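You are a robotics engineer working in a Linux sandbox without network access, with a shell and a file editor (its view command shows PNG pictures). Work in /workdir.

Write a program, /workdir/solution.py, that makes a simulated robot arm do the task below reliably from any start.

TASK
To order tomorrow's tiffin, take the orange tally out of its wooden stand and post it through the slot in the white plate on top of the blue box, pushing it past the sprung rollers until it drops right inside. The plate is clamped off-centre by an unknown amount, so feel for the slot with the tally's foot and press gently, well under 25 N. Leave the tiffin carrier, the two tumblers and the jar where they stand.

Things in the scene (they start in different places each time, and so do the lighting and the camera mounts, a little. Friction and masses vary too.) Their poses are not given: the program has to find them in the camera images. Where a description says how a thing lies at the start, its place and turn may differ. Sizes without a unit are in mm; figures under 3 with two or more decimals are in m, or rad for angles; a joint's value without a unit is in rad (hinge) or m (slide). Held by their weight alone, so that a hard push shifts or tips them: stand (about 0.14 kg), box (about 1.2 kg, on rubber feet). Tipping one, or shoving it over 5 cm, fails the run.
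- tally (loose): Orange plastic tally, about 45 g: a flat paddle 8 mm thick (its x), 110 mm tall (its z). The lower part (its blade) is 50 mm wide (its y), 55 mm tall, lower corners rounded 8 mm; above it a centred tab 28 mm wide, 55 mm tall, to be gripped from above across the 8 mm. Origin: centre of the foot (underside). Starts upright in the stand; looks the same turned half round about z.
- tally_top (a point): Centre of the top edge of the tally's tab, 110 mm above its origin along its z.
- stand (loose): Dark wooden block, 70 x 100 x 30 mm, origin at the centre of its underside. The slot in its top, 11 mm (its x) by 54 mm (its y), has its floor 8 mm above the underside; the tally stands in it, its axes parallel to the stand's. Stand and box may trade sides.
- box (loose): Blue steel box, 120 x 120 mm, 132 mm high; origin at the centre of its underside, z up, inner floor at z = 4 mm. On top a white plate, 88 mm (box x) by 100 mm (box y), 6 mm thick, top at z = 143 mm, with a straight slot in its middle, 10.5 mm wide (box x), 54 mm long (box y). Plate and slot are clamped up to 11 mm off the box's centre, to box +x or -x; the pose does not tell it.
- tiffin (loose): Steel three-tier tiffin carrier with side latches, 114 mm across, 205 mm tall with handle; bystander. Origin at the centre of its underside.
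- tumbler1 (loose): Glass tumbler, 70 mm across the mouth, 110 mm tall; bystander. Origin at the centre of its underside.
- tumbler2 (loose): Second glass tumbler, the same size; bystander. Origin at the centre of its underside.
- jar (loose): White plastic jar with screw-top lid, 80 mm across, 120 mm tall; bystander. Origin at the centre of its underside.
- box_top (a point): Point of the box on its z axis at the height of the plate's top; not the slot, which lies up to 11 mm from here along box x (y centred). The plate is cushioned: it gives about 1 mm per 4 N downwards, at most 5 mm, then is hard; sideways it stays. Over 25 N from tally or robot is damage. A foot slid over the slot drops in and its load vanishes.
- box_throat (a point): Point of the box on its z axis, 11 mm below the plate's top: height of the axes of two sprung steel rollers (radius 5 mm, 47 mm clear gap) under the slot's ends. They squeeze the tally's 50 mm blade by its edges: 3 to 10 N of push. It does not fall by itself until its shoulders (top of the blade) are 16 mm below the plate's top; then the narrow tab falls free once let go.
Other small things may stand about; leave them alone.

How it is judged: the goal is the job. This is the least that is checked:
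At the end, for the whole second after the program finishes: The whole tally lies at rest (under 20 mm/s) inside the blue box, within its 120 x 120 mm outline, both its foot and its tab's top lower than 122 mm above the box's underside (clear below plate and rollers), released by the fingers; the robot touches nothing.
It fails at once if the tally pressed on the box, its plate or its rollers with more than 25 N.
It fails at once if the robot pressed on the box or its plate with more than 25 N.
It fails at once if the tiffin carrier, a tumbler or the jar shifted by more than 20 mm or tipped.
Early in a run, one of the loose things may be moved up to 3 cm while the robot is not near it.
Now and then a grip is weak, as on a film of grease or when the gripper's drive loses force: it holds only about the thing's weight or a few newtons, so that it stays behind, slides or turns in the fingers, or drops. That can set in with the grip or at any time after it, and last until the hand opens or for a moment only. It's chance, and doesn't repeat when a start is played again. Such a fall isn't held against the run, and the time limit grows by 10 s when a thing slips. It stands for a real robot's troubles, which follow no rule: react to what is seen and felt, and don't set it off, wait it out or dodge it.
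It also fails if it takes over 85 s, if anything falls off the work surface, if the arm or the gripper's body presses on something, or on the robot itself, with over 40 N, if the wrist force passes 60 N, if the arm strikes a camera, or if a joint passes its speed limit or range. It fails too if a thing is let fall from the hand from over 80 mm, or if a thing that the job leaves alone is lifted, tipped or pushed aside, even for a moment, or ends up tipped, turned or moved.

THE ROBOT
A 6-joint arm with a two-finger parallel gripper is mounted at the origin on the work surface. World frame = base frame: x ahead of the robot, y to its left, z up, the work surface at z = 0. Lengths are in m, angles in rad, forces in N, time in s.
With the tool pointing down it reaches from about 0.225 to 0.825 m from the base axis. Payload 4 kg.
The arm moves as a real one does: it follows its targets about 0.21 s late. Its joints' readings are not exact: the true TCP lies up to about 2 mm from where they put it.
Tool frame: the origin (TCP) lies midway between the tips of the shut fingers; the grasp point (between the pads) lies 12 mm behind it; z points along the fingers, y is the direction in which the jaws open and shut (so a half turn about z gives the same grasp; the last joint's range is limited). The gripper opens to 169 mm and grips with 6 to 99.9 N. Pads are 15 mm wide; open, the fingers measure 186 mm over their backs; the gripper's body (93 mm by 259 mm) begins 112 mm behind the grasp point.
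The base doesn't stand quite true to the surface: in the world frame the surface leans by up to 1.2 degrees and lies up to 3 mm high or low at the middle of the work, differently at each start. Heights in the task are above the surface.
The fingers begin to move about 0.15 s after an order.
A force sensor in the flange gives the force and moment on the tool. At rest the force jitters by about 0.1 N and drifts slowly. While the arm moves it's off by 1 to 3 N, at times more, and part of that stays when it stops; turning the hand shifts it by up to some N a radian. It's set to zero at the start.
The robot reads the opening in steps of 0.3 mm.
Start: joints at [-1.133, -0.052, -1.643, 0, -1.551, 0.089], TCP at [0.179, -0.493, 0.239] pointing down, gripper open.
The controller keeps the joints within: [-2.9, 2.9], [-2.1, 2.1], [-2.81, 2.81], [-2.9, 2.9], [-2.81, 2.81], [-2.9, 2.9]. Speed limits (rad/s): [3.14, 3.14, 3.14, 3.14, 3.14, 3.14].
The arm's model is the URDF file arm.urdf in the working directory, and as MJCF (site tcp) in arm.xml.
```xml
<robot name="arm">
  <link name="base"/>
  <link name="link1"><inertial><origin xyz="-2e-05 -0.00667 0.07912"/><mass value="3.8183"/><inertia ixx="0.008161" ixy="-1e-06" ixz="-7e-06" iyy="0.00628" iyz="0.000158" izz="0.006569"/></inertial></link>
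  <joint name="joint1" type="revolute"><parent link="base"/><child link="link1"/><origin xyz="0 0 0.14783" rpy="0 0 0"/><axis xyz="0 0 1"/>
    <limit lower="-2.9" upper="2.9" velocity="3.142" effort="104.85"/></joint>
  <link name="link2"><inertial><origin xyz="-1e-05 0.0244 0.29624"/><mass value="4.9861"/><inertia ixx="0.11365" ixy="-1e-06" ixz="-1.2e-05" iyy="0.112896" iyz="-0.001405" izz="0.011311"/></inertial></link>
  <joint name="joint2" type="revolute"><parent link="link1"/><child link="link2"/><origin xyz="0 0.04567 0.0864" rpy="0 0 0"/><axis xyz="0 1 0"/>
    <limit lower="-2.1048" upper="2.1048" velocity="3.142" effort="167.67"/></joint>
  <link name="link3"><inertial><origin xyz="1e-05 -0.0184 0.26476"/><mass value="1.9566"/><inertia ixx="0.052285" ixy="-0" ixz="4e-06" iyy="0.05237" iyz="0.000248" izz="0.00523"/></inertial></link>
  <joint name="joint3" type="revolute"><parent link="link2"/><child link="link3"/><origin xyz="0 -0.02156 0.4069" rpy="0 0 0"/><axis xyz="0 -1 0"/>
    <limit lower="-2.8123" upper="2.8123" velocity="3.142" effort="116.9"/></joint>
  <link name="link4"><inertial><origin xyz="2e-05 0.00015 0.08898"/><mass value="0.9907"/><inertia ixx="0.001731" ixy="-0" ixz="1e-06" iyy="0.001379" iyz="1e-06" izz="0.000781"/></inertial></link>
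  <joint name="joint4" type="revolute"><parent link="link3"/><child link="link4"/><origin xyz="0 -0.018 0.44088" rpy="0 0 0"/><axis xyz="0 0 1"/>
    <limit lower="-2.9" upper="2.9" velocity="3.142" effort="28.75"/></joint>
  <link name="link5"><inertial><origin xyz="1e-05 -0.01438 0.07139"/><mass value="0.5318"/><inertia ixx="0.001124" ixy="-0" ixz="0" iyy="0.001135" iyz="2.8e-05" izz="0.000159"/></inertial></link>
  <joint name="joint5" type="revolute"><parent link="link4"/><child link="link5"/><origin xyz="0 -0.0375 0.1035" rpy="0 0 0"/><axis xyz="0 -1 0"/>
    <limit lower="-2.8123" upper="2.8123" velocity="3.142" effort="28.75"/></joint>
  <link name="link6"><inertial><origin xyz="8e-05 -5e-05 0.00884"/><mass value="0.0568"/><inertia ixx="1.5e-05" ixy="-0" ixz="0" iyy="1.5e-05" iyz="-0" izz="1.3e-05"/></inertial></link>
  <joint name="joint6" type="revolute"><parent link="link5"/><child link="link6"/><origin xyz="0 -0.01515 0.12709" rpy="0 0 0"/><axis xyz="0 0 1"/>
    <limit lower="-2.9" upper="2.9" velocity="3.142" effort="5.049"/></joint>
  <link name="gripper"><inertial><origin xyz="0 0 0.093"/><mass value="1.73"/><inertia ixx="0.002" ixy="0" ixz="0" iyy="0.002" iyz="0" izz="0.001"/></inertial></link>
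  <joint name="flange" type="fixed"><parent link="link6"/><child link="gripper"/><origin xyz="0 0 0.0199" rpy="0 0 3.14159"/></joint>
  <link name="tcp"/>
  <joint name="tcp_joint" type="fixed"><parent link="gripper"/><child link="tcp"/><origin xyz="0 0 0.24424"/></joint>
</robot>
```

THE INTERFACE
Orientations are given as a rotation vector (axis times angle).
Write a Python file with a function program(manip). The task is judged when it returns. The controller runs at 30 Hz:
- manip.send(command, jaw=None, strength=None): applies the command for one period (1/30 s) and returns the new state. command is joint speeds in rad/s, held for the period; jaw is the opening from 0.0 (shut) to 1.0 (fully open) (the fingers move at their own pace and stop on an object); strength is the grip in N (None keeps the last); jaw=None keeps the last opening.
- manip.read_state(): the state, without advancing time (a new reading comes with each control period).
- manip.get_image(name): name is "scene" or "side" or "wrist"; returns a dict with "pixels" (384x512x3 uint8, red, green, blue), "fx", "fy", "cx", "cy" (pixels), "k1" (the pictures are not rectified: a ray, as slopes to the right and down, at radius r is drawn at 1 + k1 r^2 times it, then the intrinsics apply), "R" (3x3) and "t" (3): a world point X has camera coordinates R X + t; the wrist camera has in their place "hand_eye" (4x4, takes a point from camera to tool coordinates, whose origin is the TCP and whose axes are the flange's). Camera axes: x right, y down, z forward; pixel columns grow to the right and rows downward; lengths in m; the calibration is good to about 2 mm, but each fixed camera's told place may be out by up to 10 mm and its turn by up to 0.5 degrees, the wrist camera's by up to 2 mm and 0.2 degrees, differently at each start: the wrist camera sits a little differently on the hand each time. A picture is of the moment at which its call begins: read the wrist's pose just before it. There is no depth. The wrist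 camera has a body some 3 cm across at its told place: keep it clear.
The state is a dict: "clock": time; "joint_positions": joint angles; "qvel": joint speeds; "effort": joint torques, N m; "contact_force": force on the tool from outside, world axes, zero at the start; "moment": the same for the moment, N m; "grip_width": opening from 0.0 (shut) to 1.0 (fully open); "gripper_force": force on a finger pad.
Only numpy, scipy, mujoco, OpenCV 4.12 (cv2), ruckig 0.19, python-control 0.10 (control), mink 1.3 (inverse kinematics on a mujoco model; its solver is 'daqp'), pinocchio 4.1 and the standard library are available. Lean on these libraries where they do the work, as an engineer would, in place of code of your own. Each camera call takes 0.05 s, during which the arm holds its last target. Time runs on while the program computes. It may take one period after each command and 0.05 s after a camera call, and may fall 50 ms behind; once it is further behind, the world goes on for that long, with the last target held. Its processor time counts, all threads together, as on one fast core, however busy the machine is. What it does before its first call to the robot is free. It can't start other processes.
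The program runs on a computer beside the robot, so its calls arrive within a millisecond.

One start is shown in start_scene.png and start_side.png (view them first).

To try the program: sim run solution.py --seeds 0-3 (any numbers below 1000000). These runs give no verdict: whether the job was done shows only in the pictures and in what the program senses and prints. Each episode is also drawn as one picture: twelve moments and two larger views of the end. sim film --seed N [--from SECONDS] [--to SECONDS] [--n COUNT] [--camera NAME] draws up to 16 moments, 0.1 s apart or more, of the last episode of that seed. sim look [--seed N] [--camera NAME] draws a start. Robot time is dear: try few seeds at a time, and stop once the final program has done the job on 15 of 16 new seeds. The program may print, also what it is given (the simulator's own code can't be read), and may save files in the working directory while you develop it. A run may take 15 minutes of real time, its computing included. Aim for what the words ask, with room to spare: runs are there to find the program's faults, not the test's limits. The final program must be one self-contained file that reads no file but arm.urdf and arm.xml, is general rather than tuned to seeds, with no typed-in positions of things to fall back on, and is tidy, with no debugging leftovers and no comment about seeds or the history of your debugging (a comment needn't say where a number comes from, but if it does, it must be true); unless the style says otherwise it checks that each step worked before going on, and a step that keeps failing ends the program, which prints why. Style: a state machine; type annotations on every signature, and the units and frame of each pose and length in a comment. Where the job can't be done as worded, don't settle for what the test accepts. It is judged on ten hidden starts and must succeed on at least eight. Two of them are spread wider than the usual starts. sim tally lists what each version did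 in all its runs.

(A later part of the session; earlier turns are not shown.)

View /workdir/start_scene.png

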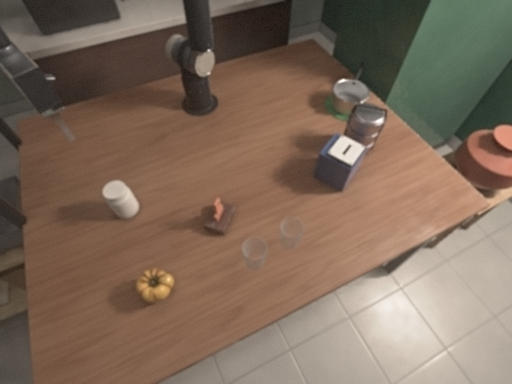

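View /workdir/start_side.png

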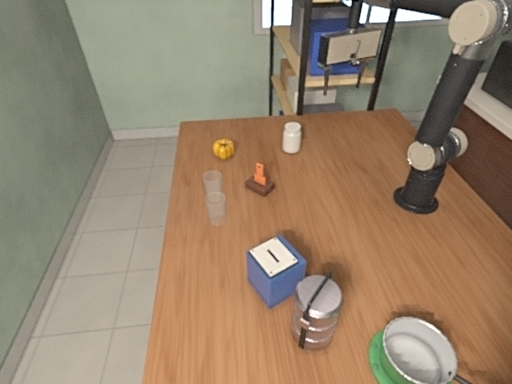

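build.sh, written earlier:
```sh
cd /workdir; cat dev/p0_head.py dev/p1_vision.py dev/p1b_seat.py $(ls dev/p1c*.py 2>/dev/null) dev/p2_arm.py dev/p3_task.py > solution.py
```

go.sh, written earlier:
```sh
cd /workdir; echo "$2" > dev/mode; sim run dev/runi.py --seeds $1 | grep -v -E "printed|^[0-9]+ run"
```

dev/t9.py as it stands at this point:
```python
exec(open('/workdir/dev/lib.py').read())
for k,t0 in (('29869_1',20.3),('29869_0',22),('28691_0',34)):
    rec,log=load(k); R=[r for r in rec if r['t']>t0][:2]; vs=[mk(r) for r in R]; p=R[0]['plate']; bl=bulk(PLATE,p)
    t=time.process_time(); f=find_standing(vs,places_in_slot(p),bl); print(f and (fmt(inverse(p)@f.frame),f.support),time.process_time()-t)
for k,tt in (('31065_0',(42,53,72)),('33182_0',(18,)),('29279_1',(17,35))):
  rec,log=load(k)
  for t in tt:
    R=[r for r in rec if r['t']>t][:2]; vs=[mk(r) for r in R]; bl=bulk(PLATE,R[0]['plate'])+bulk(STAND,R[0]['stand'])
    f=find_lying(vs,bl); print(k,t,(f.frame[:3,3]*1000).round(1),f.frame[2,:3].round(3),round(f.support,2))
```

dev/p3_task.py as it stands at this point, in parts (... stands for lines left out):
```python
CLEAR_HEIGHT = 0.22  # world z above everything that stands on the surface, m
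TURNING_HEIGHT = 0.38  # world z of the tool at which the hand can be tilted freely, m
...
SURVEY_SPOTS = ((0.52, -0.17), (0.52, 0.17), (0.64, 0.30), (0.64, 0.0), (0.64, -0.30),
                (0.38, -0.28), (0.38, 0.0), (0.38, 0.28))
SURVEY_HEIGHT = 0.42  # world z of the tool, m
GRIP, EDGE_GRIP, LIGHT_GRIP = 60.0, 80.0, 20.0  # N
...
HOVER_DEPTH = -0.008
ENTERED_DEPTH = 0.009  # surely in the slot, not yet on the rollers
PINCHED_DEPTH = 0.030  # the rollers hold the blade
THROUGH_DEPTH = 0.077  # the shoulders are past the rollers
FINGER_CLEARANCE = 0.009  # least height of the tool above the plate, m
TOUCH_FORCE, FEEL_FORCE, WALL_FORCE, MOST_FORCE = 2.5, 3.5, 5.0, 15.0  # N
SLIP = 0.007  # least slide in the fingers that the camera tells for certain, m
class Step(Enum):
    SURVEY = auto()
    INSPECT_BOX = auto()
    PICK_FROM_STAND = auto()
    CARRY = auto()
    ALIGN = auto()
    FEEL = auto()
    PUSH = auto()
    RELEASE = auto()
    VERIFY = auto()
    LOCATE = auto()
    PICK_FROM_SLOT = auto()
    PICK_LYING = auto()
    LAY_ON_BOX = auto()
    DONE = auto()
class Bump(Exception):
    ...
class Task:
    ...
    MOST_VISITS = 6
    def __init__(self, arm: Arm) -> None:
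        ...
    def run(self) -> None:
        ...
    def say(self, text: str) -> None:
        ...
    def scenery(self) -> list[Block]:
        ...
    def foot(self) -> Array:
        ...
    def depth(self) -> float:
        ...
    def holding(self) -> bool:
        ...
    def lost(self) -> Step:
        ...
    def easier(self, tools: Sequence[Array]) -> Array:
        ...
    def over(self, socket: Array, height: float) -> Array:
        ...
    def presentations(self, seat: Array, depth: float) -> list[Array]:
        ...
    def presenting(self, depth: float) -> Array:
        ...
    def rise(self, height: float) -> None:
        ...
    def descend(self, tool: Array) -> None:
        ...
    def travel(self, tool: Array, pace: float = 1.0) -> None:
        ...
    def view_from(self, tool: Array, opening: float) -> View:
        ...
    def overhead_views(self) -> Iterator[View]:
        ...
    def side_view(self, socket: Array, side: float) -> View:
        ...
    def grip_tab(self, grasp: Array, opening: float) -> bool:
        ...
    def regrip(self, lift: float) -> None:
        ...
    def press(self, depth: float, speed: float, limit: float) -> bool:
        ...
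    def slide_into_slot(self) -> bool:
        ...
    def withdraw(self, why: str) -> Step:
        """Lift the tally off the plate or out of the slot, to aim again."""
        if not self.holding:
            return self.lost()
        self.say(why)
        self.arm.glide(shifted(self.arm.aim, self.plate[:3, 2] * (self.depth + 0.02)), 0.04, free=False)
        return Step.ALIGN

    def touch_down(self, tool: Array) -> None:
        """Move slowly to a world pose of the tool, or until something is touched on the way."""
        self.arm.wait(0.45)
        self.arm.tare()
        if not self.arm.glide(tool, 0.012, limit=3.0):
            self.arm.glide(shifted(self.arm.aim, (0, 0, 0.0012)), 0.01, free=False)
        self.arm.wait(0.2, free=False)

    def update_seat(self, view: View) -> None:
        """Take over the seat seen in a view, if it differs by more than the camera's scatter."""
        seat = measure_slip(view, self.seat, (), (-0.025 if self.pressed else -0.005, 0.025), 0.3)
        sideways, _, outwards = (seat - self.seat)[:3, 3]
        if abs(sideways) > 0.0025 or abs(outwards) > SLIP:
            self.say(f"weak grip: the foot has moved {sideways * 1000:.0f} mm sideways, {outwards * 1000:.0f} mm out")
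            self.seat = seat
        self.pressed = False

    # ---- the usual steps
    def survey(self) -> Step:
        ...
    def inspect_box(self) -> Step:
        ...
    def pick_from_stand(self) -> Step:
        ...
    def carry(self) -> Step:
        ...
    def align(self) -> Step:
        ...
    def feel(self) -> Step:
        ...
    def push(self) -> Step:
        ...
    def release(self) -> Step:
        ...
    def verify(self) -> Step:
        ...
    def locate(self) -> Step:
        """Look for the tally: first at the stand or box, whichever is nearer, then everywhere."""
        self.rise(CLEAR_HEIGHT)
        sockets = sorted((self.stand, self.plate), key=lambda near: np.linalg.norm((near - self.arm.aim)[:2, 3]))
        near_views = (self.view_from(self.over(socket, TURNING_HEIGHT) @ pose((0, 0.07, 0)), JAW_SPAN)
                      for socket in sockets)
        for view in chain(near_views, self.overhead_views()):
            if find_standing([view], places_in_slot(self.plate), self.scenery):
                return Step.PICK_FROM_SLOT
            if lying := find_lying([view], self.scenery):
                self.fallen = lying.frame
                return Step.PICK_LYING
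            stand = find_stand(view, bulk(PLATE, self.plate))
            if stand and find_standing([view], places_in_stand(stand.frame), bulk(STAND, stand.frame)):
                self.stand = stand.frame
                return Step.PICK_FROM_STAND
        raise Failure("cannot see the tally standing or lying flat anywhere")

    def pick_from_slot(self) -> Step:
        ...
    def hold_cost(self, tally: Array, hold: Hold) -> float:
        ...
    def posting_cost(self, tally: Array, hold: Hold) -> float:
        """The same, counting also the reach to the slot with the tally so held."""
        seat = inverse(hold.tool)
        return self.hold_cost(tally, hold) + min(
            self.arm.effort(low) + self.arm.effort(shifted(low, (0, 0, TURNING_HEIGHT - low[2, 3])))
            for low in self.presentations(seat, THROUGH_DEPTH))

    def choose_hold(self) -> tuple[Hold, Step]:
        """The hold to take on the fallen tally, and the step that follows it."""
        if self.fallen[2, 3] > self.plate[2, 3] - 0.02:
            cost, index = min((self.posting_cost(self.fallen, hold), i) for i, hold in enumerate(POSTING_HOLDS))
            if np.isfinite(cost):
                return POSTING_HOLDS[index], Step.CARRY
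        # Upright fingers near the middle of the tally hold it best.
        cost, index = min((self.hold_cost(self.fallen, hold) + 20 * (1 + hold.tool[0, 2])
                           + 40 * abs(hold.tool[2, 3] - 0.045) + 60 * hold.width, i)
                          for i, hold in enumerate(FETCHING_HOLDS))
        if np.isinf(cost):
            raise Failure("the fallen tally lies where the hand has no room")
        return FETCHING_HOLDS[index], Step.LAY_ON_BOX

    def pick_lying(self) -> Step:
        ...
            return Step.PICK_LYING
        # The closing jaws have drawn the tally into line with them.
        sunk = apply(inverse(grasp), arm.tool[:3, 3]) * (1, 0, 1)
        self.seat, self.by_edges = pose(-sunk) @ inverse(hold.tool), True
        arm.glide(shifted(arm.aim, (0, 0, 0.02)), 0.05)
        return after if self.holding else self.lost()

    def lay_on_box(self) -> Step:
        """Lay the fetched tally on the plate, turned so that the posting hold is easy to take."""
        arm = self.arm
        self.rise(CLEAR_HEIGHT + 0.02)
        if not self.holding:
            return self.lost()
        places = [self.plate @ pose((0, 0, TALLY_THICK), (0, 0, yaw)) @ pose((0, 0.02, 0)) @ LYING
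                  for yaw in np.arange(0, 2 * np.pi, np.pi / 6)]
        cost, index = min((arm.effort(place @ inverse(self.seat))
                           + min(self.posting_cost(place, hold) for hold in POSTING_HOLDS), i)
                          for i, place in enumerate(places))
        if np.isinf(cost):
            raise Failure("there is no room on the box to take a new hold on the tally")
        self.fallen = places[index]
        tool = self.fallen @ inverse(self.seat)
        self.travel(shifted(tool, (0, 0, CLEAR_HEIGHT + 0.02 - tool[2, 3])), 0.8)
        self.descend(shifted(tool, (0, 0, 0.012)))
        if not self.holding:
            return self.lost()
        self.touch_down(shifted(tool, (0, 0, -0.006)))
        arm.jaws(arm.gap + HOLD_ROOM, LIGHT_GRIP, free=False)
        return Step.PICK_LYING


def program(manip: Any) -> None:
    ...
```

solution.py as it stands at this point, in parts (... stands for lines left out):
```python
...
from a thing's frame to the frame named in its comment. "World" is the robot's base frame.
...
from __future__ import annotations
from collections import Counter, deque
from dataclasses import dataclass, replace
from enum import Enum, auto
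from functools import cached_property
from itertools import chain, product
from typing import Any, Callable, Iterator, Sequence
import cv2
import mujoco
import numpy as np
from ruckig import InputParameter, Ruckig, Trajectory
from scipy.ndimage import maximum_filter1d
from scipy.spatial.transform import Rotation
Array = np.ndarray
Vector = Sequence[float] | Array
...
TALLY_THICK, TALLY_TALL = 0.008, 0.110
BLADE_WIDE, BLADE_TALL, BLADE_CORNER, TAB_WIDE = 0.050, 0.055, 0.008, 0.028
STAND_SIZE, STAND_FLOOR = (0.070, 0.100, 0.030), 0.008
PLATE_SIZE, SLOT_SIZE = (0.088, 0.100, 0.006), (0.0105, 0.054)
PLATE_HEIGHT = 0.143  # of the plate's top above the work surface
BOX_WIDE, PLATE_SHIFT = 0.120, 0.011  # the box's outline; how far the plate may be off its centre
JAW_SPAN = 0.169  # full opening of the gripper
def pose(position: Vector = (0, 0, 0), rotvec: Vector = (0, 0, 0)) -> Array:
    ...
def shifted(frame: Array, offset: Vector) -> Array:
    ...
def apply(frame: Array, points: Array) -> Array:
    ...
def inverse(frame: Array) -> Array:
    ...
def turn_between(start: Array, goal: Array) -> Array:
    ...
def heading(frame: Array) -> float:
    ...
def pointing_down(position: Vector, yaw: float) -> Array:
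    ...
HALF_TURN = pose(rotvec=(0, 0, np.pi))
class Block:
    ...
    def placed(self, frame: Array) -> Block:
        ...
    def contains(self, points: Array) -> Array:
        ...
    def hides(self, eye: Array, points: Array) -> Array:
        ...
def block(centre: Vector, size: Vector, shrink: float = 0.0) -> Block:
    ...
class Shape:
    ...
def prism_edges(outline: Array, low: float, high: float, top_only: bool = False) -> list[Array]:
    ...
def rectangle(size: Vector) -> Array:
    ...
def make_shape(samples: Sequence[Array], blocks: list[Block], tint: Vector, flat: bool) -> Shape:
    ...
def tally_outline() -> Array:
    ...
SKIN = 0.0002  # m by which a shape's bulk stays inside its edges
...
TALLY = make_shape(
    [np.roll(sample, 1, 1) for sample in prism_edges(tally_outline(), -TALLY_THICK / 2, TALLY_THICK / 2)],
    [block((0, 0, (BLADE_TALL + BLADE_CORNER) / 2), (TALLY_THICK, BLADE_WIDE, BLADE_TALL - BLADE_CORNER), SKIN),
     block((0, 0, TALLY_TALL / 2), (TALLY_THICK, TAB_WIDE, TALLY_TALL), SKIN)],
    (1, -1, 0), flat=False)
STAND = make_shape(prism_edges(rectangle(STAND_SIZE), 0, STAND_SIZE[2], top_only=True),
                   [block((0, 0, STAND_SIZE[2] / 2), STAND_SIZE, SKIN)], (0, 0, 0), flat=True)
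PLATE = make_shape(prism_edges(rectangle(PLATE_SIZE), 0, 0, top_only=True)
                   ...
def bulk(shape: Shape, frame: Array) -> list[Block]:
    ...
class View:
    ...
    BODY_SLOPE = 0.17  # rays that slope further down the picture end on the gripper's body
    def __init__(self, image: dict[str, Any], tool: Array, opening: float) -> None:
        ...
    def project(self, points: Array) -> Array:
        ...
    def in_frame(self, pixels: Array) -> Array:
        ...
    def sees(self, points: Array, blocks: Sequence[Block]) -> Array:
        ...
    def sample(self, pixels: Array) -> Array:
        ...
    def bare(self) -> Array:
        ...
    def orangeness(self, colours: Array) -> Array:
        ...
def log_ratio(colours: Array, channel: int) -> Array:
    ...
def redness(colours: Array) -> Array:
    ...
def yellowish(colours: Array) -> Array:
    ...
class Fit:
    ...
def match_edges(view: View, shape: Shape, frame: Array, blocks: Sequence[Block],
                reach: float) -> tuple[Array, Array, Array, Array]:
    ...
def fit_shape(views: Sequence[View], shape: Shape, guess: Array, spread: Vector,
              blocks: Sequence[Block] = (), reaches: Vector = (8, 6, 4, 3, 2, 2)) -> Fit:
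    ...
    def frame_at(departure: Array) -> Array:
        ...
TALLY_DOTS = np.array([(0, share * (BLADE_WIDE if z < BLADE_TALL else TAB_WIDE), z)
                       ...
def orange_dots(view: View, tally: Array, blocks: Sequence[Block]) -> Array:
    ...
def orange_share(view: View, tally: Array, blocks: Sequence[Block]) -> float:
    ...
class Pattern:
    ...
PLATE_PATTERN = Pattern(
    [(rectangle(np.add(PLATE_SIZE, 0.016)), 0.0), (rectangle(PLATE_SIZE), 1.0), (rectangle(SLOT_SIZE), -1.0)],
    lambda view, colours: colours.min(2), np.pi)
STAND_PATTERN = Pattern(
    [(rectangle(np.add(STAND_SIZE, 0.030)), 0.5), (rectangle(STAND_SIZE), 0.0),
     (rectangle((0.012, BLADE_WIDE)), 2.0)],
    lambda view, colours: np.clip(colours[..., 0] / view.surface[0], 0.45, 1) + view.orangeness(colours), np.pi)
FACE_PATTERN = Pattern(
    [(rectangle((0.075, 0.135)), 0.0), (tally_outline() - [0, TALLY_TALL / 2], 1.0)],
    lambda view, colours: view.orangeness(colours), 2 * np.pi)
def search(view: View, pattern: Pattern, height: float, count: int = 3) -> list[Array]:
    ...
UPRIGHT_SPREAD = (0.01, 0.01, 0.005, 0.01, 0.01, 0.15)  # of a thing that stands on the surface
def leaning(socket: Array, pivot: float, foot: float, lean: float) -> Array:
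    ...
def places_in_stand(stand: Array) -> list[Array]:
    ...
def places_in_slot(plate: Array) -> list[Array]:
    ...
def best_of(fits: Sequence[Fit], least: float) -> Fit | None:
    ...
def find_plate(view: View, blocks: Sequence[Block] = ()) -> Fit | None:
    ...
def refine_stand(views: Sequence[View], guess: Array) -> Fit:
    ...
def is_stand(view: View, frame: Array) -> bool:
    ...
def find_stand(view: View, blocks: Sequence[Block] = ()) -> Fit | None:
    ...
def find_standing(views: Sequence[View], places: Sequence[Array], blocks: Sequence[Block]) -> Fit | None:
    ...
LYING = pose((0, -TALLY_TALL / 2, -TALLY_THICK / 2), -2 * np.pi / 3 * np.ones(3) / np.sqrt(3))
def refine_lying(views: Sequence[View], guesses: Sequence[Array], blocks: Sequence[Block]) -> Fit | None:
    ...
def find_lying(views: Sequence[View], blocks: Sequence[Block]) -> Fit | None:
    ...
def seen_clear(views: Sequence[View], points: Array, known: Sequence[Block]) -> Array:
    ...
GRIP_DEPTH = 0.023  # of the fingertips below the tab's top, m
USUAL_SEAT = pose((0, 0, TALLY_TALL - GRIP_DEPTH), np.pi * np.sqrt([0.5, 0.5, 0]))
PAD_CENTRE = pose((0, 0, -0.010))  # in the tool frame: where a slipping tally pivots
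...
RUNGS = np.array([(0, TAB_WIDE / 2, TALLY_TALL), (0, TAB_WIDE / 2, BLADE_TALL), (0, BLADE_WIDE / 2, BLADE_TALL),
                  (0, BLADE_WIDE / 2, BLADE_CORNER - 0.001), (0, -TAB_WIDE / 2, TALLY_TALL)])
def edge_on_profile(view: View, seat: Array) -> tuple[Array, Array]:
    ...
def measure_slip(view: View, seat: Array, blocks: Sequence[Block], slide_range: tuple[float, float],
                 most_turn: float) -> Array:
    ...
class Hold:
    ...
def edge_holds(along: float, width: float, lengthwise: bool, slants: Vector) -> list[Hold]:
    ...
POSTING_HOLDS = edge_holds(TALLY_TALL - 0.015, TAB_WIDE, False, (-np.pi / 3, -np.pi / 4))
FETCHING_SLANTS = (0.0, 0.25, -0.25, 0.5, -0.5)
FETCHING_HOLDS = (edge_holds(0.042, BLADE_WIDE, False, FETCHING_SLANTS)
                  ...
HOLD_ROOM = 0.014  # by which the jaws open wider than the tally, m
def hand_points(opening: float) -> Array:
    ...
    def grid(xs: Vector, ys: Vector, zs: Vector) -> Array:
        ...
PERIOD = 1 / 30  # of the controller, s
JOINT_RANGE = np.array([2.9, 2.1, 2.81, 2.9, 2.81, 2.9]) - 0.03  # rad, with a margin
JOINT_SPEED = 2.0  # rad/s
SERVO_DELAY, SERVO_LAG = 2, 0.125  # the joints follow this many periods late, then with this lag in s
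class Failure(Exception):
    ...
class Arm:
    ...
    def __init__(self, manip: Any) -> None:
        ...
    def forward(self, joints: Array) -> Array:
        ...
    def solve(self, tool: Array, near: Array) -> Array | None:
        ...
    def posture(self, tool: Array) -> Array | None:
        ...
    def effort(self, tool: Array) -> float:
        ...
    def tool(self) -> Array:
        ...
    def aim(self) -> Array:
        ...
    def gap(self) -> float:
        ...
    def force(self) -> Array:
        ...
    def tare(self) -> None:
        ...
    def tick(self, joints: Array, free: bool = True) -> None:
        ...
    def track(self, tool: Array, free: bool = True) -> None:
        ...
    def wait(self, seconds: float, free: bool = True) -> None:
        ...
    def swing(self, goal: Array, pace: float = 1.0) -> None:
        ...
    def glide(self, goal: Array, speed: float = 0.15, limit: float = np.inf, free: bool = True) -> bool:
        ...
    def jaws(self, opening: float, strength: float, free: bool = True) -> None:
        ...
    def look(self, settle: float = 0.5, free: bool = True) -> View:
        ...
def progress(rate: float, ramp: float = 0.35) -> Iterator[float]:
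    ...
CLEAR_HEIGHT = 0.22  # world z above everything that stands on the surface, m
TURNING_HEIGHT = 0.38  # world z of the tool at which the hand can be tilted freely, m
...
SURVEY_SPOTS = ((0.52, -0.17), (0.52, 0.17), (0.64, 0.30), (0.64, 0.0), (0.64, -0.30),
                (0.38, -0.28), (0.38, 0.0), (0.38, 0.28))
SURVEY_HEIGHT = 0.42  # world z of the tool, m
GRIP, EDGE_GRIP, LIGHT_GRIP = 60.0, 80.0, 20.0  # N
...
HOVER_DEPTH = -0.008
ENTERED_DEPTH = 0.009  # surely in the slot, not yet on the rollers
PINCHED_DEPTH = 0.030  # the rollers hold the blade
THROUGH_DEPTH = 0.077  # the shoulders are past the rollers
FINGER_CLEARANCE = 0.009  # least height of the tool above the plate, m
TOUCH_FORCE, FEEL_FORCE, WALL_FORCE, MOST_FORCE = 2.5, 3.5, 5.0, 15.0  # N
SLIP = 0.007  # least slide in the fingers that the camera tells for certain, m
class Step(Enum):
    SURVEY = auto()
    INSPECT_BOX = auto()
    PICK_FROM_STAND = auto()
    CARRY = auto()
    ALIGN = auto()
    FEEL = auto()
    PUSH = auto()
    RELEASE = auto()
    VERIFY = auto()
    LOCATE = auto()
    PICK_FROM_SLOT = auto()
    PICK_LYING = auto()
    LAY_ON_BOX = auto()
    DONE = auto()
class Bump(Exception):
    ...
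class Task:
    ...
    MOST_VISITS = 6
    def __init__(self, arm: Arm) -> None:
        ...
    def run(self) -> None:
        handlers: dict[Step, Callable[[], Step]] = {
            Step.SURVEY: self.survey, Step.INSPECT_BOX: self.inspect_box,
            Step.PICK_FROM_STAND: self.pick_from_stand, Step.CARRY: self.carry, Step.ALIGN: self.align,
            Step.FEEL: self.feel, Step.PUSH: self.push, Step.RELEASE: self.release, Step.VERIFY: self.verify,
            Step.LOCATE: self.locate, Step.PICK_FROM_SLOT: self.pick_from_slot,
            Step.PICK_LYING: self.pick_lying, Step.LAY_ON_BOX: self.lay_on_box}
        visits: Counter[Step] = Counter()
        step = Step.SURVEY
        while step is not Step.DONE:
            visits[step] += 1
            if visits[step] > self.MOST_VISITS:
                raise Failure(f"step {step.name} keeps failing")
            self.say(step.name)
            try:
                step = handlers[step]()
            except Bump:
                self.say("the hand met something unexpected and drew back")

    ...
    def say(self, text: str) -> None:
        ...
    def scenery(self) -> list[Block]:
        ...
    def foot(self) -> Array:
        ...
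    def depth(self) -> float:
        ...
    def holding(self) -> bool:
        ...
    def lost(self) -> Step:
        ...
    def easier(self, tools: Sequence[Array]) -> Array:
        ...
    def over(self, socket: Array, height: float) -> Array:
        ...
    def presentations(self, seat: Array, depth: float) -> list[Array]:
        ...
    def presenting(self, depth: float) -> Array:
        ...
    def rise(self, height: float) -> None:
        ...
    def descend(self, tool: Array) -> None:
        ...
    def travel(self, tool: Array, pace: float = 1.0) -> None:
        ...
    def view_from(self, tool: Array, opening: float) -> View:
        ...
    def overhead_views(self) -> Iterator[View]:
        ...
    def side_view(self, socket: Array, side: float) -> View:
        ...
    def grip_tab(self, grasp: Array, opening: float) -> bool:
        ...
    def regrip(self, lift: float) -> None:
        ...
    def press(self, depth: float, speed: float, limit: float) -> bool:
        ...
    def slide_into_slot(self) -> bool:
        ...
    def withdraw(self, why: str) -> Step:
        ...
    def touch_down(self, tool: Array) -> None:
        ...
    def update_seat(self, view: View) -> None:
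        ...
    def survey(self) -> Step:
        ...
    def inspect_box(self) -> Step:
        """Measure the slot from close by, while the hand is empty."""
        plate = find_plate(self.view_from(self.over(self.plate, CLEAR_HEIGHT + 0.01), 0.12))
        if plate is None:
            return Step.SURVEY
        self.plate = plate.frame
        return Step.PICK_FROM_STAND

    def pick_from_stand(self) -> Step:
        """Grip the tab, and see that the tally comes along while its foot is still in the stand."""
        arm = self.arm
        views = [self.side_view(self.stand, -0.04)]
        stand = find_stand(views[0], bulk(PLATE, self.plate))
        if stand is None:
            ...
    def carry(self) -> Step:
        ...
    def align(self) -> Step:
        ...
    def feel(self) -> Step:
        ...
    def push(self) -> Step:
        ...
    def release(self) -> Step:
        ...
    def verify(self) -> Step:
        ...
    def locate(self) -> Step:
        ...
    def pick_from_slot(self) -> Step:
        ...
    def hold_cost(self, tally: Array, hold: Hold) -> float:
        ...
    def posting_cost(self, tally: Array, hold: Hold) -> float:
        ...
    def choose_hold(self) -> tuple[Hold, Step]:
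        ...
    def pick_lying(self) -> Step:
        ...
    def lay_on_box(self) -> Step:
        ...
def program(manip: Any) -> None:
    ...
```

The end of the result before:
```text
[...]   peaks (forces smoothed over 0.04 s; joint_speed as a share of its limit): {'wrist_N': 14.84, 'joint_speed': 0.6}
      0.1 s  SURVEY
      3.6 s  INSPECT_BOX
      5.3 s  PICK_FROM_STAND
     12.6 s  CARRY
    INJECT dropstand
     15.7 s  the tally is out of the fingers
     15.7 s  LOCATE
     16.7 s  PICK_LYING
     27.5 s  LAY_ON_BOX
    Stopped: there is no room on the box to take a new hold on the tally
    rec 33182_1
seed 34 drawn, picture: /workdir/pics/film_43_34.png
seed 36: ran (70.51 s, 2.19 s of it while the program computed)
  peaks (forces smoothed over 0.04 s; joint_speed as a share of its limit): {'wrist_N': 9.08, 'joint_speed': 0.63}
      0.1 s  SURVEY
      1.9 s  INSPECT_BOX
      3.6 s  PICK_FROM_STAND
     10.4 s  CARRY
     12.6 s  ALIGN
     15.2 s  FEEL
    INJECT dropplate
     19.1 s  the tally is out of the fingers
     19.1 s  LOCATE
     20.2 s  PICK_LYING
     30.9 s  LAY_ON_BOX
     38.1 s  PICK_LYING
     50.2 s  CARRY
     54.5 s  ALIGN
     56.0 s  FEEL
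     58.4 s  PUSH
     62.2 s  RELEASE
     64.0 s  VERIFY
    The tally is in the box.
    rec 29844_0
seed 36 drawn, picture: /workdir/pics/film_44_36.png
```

```bash
cd /workdir; cat > dev/t9.py <<'E'
exec(open('/workdir/dev/lib.py').read())
class M:
    def read_state(s): return dict(joint_positions=np.array([0,0,-1.6,0,-1.54,0.]),clock=0,grip_width=0)
a=Arm(M()); t=Task(a)
rec,log=load('33182_1'); t.plate=rec[-1]['plate']; t.stand=rec[-1]['stand']; t.views=[mk(r) for r in rec if r['tag']=='view_from']; print(fmt(t.plate))
for h in POSTING_HOLDS:
    print([None if a.posture(p) is None else a.posture(p).round(2).tolist() for p in t.presentations(inverse(h.tool),.077)+t.presentations(inverse(h.tool),-.15)])
    print([round(t.hold_cost(t.plate@pose((0,0,TALLY_THICK),(0,0,ya))@pose((0,.02,0))@LYING,h),1) for ya in np.arange(0,2*np.pi,np.pi/6)])
for l in log[(log[:,0]>23)&(log[:,0]<27.5)][::4]:
    T=a.forward(l[1:7]); print(l[0].round(2),l[13:16].round(1),(l[16]*1000).round(1),(T[2,3]*1000).round(1),(a.forward(l[7:13])[2,3]*1000).round(1),T[2,:3].round(3))
E
python3 dev/t9.py
```

View /workdir/pics/film_44_36.png

```text
[397.0, 252.9, 144.6, 0.0, 0.0, 23.4]
[None, [0.84, -0.72, -2.38, -0.25, -1.01, 0.52], None, [0.84, -0.64, -1.92, -0.21, -1.38, 0.42]]
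[inf, inf, inf, inf, inf, inf, inf, np.float64(inf), np.float64(inf), inf, inf, inf]
[[0.59, 0.33, -1.45, 0.1, -1.88, 0.19], [0.84, -0.72, -2.38, -0.25, -1.01, -2.63], [0.59, 0.32, -1.03, 0.12, -2.3, 0.24], [0.84, -0.64, -1.92, -0.21, -1.38, -2.72]]
[inf, inf, inf, inf, inf, inf, inf, np.float64(inf), np.float64(inf), inf, inf, inf]
[None, [0.98, -1.02, -2.65, -0.52, -0.88, 0.78], None, [0.99, -0.89, -2.17, -0.43, -1.2, 0.6]]
[inf, inf, inf, inf, np.float64(inf), np.float64(9.9), np.float64(7.8), np.float64(inf), np.float64(inf), np.float64(inf), inf, inf]
[[0.57, 0.56, -1.25, 0.13, -2.1, 0.18], [0.98, -1.02, -2.65, -0.52, -0.88, -2.36], [0.57, 0.53, -0.87, 0.19, -2.51, 0.27], [0.99, -0.89, -2.17, -0.43, -1.2, -2.54]]
[inf, inf, inf, inf, np.float64(inf), np.float64(10.1), np.float64(9.4), np.float64(inf), np.float64(inf), np.float64(inf), inf, inf]
23.01 [ 0.5 -0.8 -0.2] 42.1 57.9 30.2 [-0.    -0.002 -1.   ]
23.14 [ 0.5 -0.1 -0.6] 42.1 39.8 18.5 [-0.    -0.002 -1.   ]
23.28 [ 1.3 -0.4 -1.1] 42.1 26.0 16.3 [-0.001 -0.002 -1.   ]
23.41 [ 0.5 -0.4 -0.5] 42.1 19.5 16.3 [-0.    -0.002 -1.   ]
23.54 [ 1.1 -0.1  0.1] 42.1 17.4 16.3 [ 0.    -0.001 -1.   ]
23.68 [ 1.1 -0.2  0.1] 42.1 16.6 16.3 [ 0.    -0.001 -1.   ]
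23.81 [ 0.1 -0.1 -0. ] 42.1 16.3 16.3 [ 0.    -0.001 -1.   ]
23.94 [ 0.3  0.1 -0.1] 42.1 16.2 15.9 [-0.    -0.002 -1.   ]
24.08 [ 0.6 -0.1 -0.2] 42.1 15.9 14.8 [-0.    -0.001 -1.   ]
24.21 [-0.1  0.3 -0.2] 42.1 15.0 13.2 [-0.001 -0.001 -1.   ]
24.34 [0.4 0.  0.1] 42.1 13.7 11.6 [-0.001 -0.001 -1.   ]
24.48 [-0.   0.2  0.3] 42.1 12.1 10.0 [-0.001 -0.001 -1.   ]
24.61 [-0.3  0.1 -0.1] 42.1 10.5 8.4 [-0.001 -0.001 -1.   ]
24.74 [-0.7 -0.2 -0.5] 42.1 8.9 6.8 [-0.001 -0.001 -1.   ]
24.88 [-0.3  0.1 -0. ] 42.1 7.3 5.2 [-0.001 -0.001 -1.   ]
25.01 [-0.  -0.2  0.1] 42.1 5.7 3.6 [-0.001 -0.001 -1.   ]
25.14 [0.4 0.1 0.2] 42.1 4.1 2.0 [-0.001 -0.001 -1.   ]
25.28 [ 0.   0.2 -0.3] 42.1 2.5 0.4 [-0.001 -0.001 -1.   ]
25.41 [-0.3 -0.1 -0.4] 42.1 0.9 -1.2 [-0.001 -0.001 -1.   ]
25.54 [-0.4 -0.2 -0.3] 42.1 -0.7 -2.8 [-0.001 -0.001 -1.   ]
25.68 [-1.1 -0.3  6.7] 42.1 -1.9 -1.9 [-0.001 -0.001 -1.   ]
25.81 [-1.7 -0.1  8.4] 42.1 -1.9 -1.7 [-0.001 -0.001 -1.   ]
25.94 [-1.7 -0.1  8.4] 42.1 -1.9 -1.1 [-0.001 -0.001 -1.   ]
26.08 [-1.6 -0.2  8.3] 42.1 -1.9 -0.7 [-0.001 -0.001 -1.   ]
26.21 [-1.6 -0.2  8.3] 42.1 -1.9 -0.7 [-0.001 -0.001 -1.   ]
26.34 [-1.5 -0.1  8.5] 42.1 -1.9 -0.7 [-0.001 -0.001 -1.   ]
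26.48 [-1.4 -0.   8.3] 42.1 -1.9 -0.7 [-0.001 -0.001 -1.   ]
26.61 [-5.3  7.7 12.7] 30.2 -2.0 -0.7 [-0.001 -0.007 -1.   ]
26.74 [-4.8  5.2 11.3] 27.1 -2.0 -0.7 [-0.001 -0.007 -1.   ]
26.88 [-4.8  5.2 11.2] 27.1 -2.0 -0.4 [-0.001 -0.007 -1.   ]
27.01 [-4.2  4.4  7.4] 26.8 -2.0 2.7 [-0.001 -0.007 -1.   ]
27.14 [-0.1  0.1 -1.6] 26.8 -0.9 8.9 [-0.001 -0.002 -1.   ]
27.28 [-0.3 -0.4 -2.1] 26.8 5.0 15.3 [-0.002 -0.001 -1.   ]
27.41 [-0.2 -0.4 -2.2] 26.8 13.0 18.8 [-0.     0.001 -1.   ]
```

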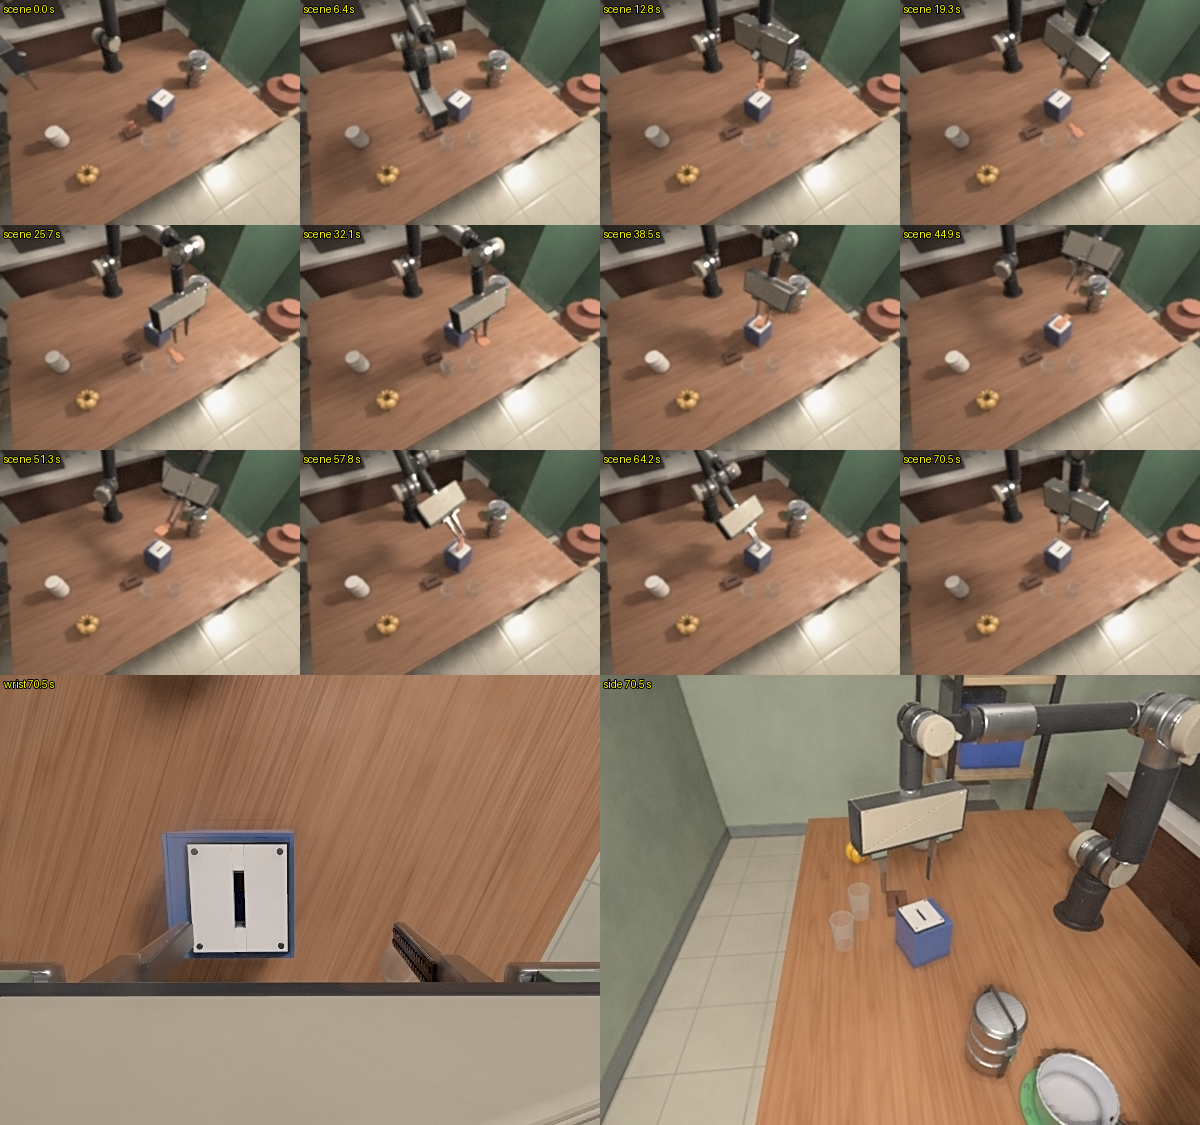

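```bash
cd /workdir; python3 - <<'E'
s=open('dev/p3_task.py').read()
a=s.index("    def touch_down"); b=s.index("    def update_seat")
s=s[:a]+'''    def touch_down(self, tool: Array) -> None:
        """Move slowly to a world pose of the tool; on touching something, ease off until unloaded."""
        arm = self.arm
        arm.wait(0.45)
        arm.tare()
        if not arm.glide(tool, 0.012, limit=3.0):
            for _ in range(20):
                arm.track(shifted(arm.aim, (0, 0, 0.0002)), free=False)
                if arm.force[2] < 2.0:
                    break
        arm.wait(0.1, free=False)

'''+s[b:]
s=s.replace('''    def choose_hold(''','''    def places_on_box(self) -> list[tuple[float, Array]]:
        """World poses of the tally lying on the plate that allow a posting hold, with its cost."""
        places = [self.plate @ pose((0, 0, TALLY_THICK), (0, 0, yaw)) @ pose((0, 0.02, 0)) @ LYING
                  for yaw in np.arange(0, 2 * np.pi, np.pi / 6)]
        costs = [min(self.posting_cost(place, hold) for hold in POSTING_HOLDS) for place in places]
        return [(cost, place) for cost, place in zip(costs, places) if np.isfinite(cost)]

    def look_round_box(self) -> None:
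        """Take more pictures until there is seen to be room for a posting hold."""
        for yaw in (0.0, -np.pi / 2, None):
            if self.places_on_box():
                return
            if yaw is not None:
                above = pointing_down((*self.plate[:2, 3], SURVEY_HEIGHT), yaw)
                self.view_from(above @ pose((-0.06, 0, 0)), JAW_SPAN)
        raise Failure("there is no room round the box to stand the fallen tally up")

    def choose_hold(''')
s=s.replace('''        for yaw in (0.0, -np.pi / 2, None):
            if self.places_on_box():
                return
            if yaw is not None:
                above = pointing_down((*self.plate[:2, 3], SURVEY_HEIGHT), yaw)
                self.view_from(above @ pose((-0.06, 0, 0)), JAW_SPAN)
        raise Failure(''','''        yaws = [-np.pi / 2, 0.0]
        while not self.places_on_box():
            if not yaws:
                raise Failure("there is no room round the box to stand the fallen tally up")
            above = pointing_down((*self.plate[:2, 3], SURVEY_HEIGHT), yaws.pop())
            self.view_from(above @ pose((-0.06, 0, 0)), JAW_SPAN)
        raise Failure(''').replace('''JAW_SPAN)
        raise Failure("there is no room round the box to stand the fallen tally up")
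''','JAW_SPAN)\n')
s=s.replace("""                self.fallen = lying.frame
""","""                self.fallen = lying.frame
                self.look_round_box()
""")
a=s.index("        places = [self.plate @ pose((0, 0, TALLY_THICK)",s.index("def lay_on_box")); b=s.index("        tool = self.fallen @ inverse(self.seat)")
s=s[:a]+'''        options = [(cost + arm.effort(place @ inverse(self.seat)), place) for cost, place in self.places_on_box()]
        cost, self.fallen = min(options, key=lambda option: option[0], default=(np.inf, self.fallen))
        if np.isinf(cost):
            raise Failure("cannot lay the tally on the box in a way that allows a posting hold")
'''+s[b:]
open('dev/p3_task.py','w').write(s)
E
sh dev/build.sh; sh dev/go.sh 34 "dropstand"; sim run dev/run.py --seeds 100-111 | grep -v -E "drawn|printed| (SURVEY|INSPECT_BOX|CARRY|ALIGN|FEEL|PUSH|RELEASE|VERIFY)$"
```

```text
seed 34: ran (70.27 s, 2.48 s of it while the program computed)
  peaks (forces smoothed over 0.04 s; joint_speed as a share of its limit): {'wrist_N': 11.98, 'joint_speed': 0.64}
      0.1 s  SURVEY
      3.5 s  INSPECT_BOX
      5.3 s  PICK_FROM_STAND
     12.4 s  CARRY
    INJECT dropstand
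     15.6 s  the tally is out of the fingers
     15.6 s  LOCATE
     19.5 s  PICK_LYING
     30.2 s  LAY_ON_BOX
     37.9 s  PICK_LYING
     50.3 s  CARRY
     54.6 s  ALIGN
     56.1 s  FEEL
     58.5 s  PUSH
     62.4 s  RELEASE
     64.2 s  VERIFY
    The tally is in the box.
    rec 33182_2
seed 34 drawn, picture: /workdir/pics/film_45_34.png
seed 100: ran (27.31 s, 0.53 s of it while the program computed)
  peaks (forces smoothed over 0.04 s; joint_speed as a share of its limit): {'wrist_N': 4.07, 'joint_speed': 0.63}
      3.7 s  PICK_FROM_STAND
    The tally is in the box.
    rec 30612_0
seed 101: ran (27.93 s, 0.62 s of it while the program computed)
  peaks (forces smoothed over 0.04 s; joint_speed as a share of its limit): {'wrist_N': 4.06, 'joint_speed': 0.63}
      3.7 s  PICK_FROM_STAND
     15.1 s  weak grip: the foot has moved -8 mm sideways, 1 mm out
    The tally is in the box.
    rec 25022_0
seed 102: ran (27.62 s, 0.61 s of it while the program computed)
  peaks (forces smoothed over 0.04 s; joint_speed as a share of its limit): {'wrist_N': 4.38, 'joint_speed': 0.52}
      3.7 s  PICK_FROM_STAND
    The tally is in the box.
    rec 32729_0
seed 103: ran (70.93 s, 6.51 s of it while the program computed)
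  peaks (forces smoothed over 0.04 s; joint_speed as a share of its limit): {'wrist_N': 4.22, 'joint_speed': 0.64}
      3.6 s  PICK_FROM_STAND
     25.4 s  PICK_FROM_SLOT
     28.0 s  LOCATE
     29.5 s  PICK_FROM_SLOT
     32.1 s  LOCATE
     33.6 s  PICK_FROM_SLOT
     36.1 s  LOCATE
     42.3 s  PICK_FROM_SLOT
     45.3 s  LOCATE
     51.4 s  PICK_FROM_SLOT
     54.3 s  LOCATE
     60.4 s  PICK_FROM_SLOT
     63.3 s  LOCATE
    Stopped: step PICK_FROM_SLOT keeps failing
    rec 29384_0
seed 104: ran (55.31 s, 2.39 s of it while the program computed)
  peaks (forces smoothed over 0.04 s; joint_speed as a share of its limit): {'wrist_N': 7.49, 'joint_speed': 0.36}
      3.7 s  PICK_FROM_STAND
     15.7 s  weak grip: the foot has moved 4 mm sideways, 1 mm out
     16.5 s  weak grip: the foot has moved 5 mm sideways, 1 mm out
     27.4 s  PICK_FROM_SLOT
     30.0 s  LOCATE
     31.5 s  PICK_FROM_SLOT
     34.4 s  LOCATE
     36.0 s  PICK_FROM_SLOT
     38.9 s  LOCATE
     40.5 s  PICK_FROM_SLOT
     43.4 s  LOCATE
     44.9 s  PICK_FROM_SLOT
     47.8 s  LOCATE
     49.4 s  PICK_FROM_SLOT
     52.3 s  LOCATE
    Stopped: step PICK_FROM_SLOT keeps failing
    rec 29492_0
seed 105: ran (26.33 s, 0.42 s of it while the program computed)
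  peaks (forces smoothed over 0.04 s; joint_speed as a share of its limit): {'wrist_N': 4.11, 'joint_speed': 0.6}
      3.5 s  PICK_FROM_STAND
    The tally is in the box.
    rec 27381_0
seed 106: ran (29.09 s, 0.53 s of it while the program computed)
  peaks (forces smoothed over 0.04 s; joint_speed as a share of its limit): {'wrist_N': 4.43, 'joint_speed': 0.61}
      3.6 s  PICK_FROM_STAND
     19.1 s  weak grip: the fingers slid 10 mm down the tab
    The tally is in the box.
    rec 31071_0
seed 107: ran (28.35 s, 0.55 s of it while the program computed)
  peaks (forces smoothed over 0.04 s; joint_speed as a share of its limit): {'wrist_N': 4.47, 'joint_speed': 0.6}
      5.1 s  PICK_FROM_STAND
    The tally is in the box.
    rec 30279_0
seed 108: ran (27.12 s, 0.53 s of it while the program computed)
  peaks (forces smoothed over 0.04 s; joint_speed as a share of its limit): {'wrist_N': 3.67, 'joint_speed': 0.63}
      3.7 s  PICK_FROM_STAND
    The tally is in the box.
    rec 25259_0
seed 109: stopped at 85.00 s: out of time (85.0 s, 11.92 s of it while the program computed)
  peaks (forces smoothed over 0.04 s; joint_speed as a share of its limit): {'wrist_N': 4.32, 'joint_speed': 0.52}
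      3.8 s  PICK_FROM_STAND
     25.9 s  PICK_FROM_SLOT
     28.6 s  LOCATE
     45.0 s  PICK_FROM_SLOT
     48.1 s  LOCATE
     64.2 s  PICK_FROM_SLOT
     67.2 s  LOCATE
     83.6 s  PICK_FROM_SLOT
    rec 27218_0
seed 110: ran (37.45 s, 0.68 s of it while the program computed)
  peaks (forces smoothed over 0.04 s; joint_speed as a share of its limit): {'wrist_N': 5.14, 'joint_speed': 0.57}
      5.1 s  PICK_FROM_STAND
     11.9 s  weak grip: the tally stayed 19 mm behind
     13.4 s  PICK_FROM_STAND
    The tally is in the box.
    rec 31936_0
seed 111: ran (29.62 s, 0.66 s of it while the program computed)
  peaks (forces smoothed over 0.04 s; joint_speed as a share of its limit): {'wrist_N': 3.55, 'joint_speed': 0.61}
      5.1 s  PICK_FROM_STAND
    The tally is in the box.
    rec 26045_0
12 run
```

```bash
cd /workdir; cat > dev/t9.py <<'E'
exec(open('/workdir/dev/lib.py').read())
ims=[]
for k in ('29384_0','29492_0','27218_0'):
    rec,log=load(k); i=[j for j,r in enumerate(rec) if r['tag']=='push'][-1]
    for r in rec[i+1],rec[i+4]:
        v=mk(r); p=r['plate']; bl=bulk(PLATE,p); f=find_standing([v],places_in_slot(p),bl)
        print(k,f and (fmt(inverse(p)@f.frame),round(f.support,2),round(orange_share(v,f.frame,bl),2)))
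        c=v.project(p[None,:3,3])[0]; ims.append(draw(v,[(TALLY,f.frame)] if f else [],bl,k=2,crop=(c[0],c[1],150,150)))
cv2.imwrite('m.png',grid(ims,6))
ims=[]
for k in ('25022_0','29492_0','31071_0','31936_0'):
    rec,log=load(k); row=[]
    for i,r in enumerate(rec[:-1]):
        if r['tag'] not in('grip_tab','align','push') and not(r['tag']=='pick_from_stand' and rec[i-1]['tag']=='grip_tab'): continue
        v=mk(r); im=draw(v,[],k=3)
        for p in v.project(apply(v.tool@rec[i+1]['seat'],RUNGS)): cv2.circle(im,(int(p[0]*3+28),int(p[1]*3+1.5)),2,(0,255,0),-1)
        row.append(label(im[140*3:275*3,215*3:285*3],f"{r['tag'][:6]} {r['t']:.1f}"))
    row=row[:7]; ims+=row+[np.zeros_like(row[0])]*(7-len(row)); print(k,np.unique(log[log[:,16]>.005][:,17].round(-1),return_counts=True))
cv2.imwrite('m2.png',grid(ims,7))
E
python3 dev/t9.py
```

View /workdir/m.png

View /workdir/m2.png

```text
29384_0 ([9.5, -2.7, -58.7, 0.9, -9.4, -0.0], 0.66, 0.53)
29384_0 ([8.1, -3.5, -51.4, 0.3, -9.4, -0.0], 0.58, 0.57)
29492_0 ([5.2, 0.2, -60.1, 0.8, -7.1, -1.1], 0.65, 0.82)
29492_0 ([11.0, 1.2, -58.9, -0.7, -10.2, -0.3], 0.67, 0.87)
27218_0 ([-10.9, 0.5, -67.3, -0.2, 9.5, -0.3], 0.65, 0.59)
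27218_0 None
25022_0 (array([ 0., 10., 20., 50., 60.]), array([337, 267,   5,   1, 120]))
29492_0 (array([ 0., 20., 50., 60.]), array([1032,    4,    1,  432]))
31071_0 (array([ 0., 10., 20., 50., 60.]), array([356, 233,   9,   1, 167]))
31936_0 (array([ 0., 10., 20., 30., 50., 60.]), array([606,   1,   8,   1,   2, 389]))
```

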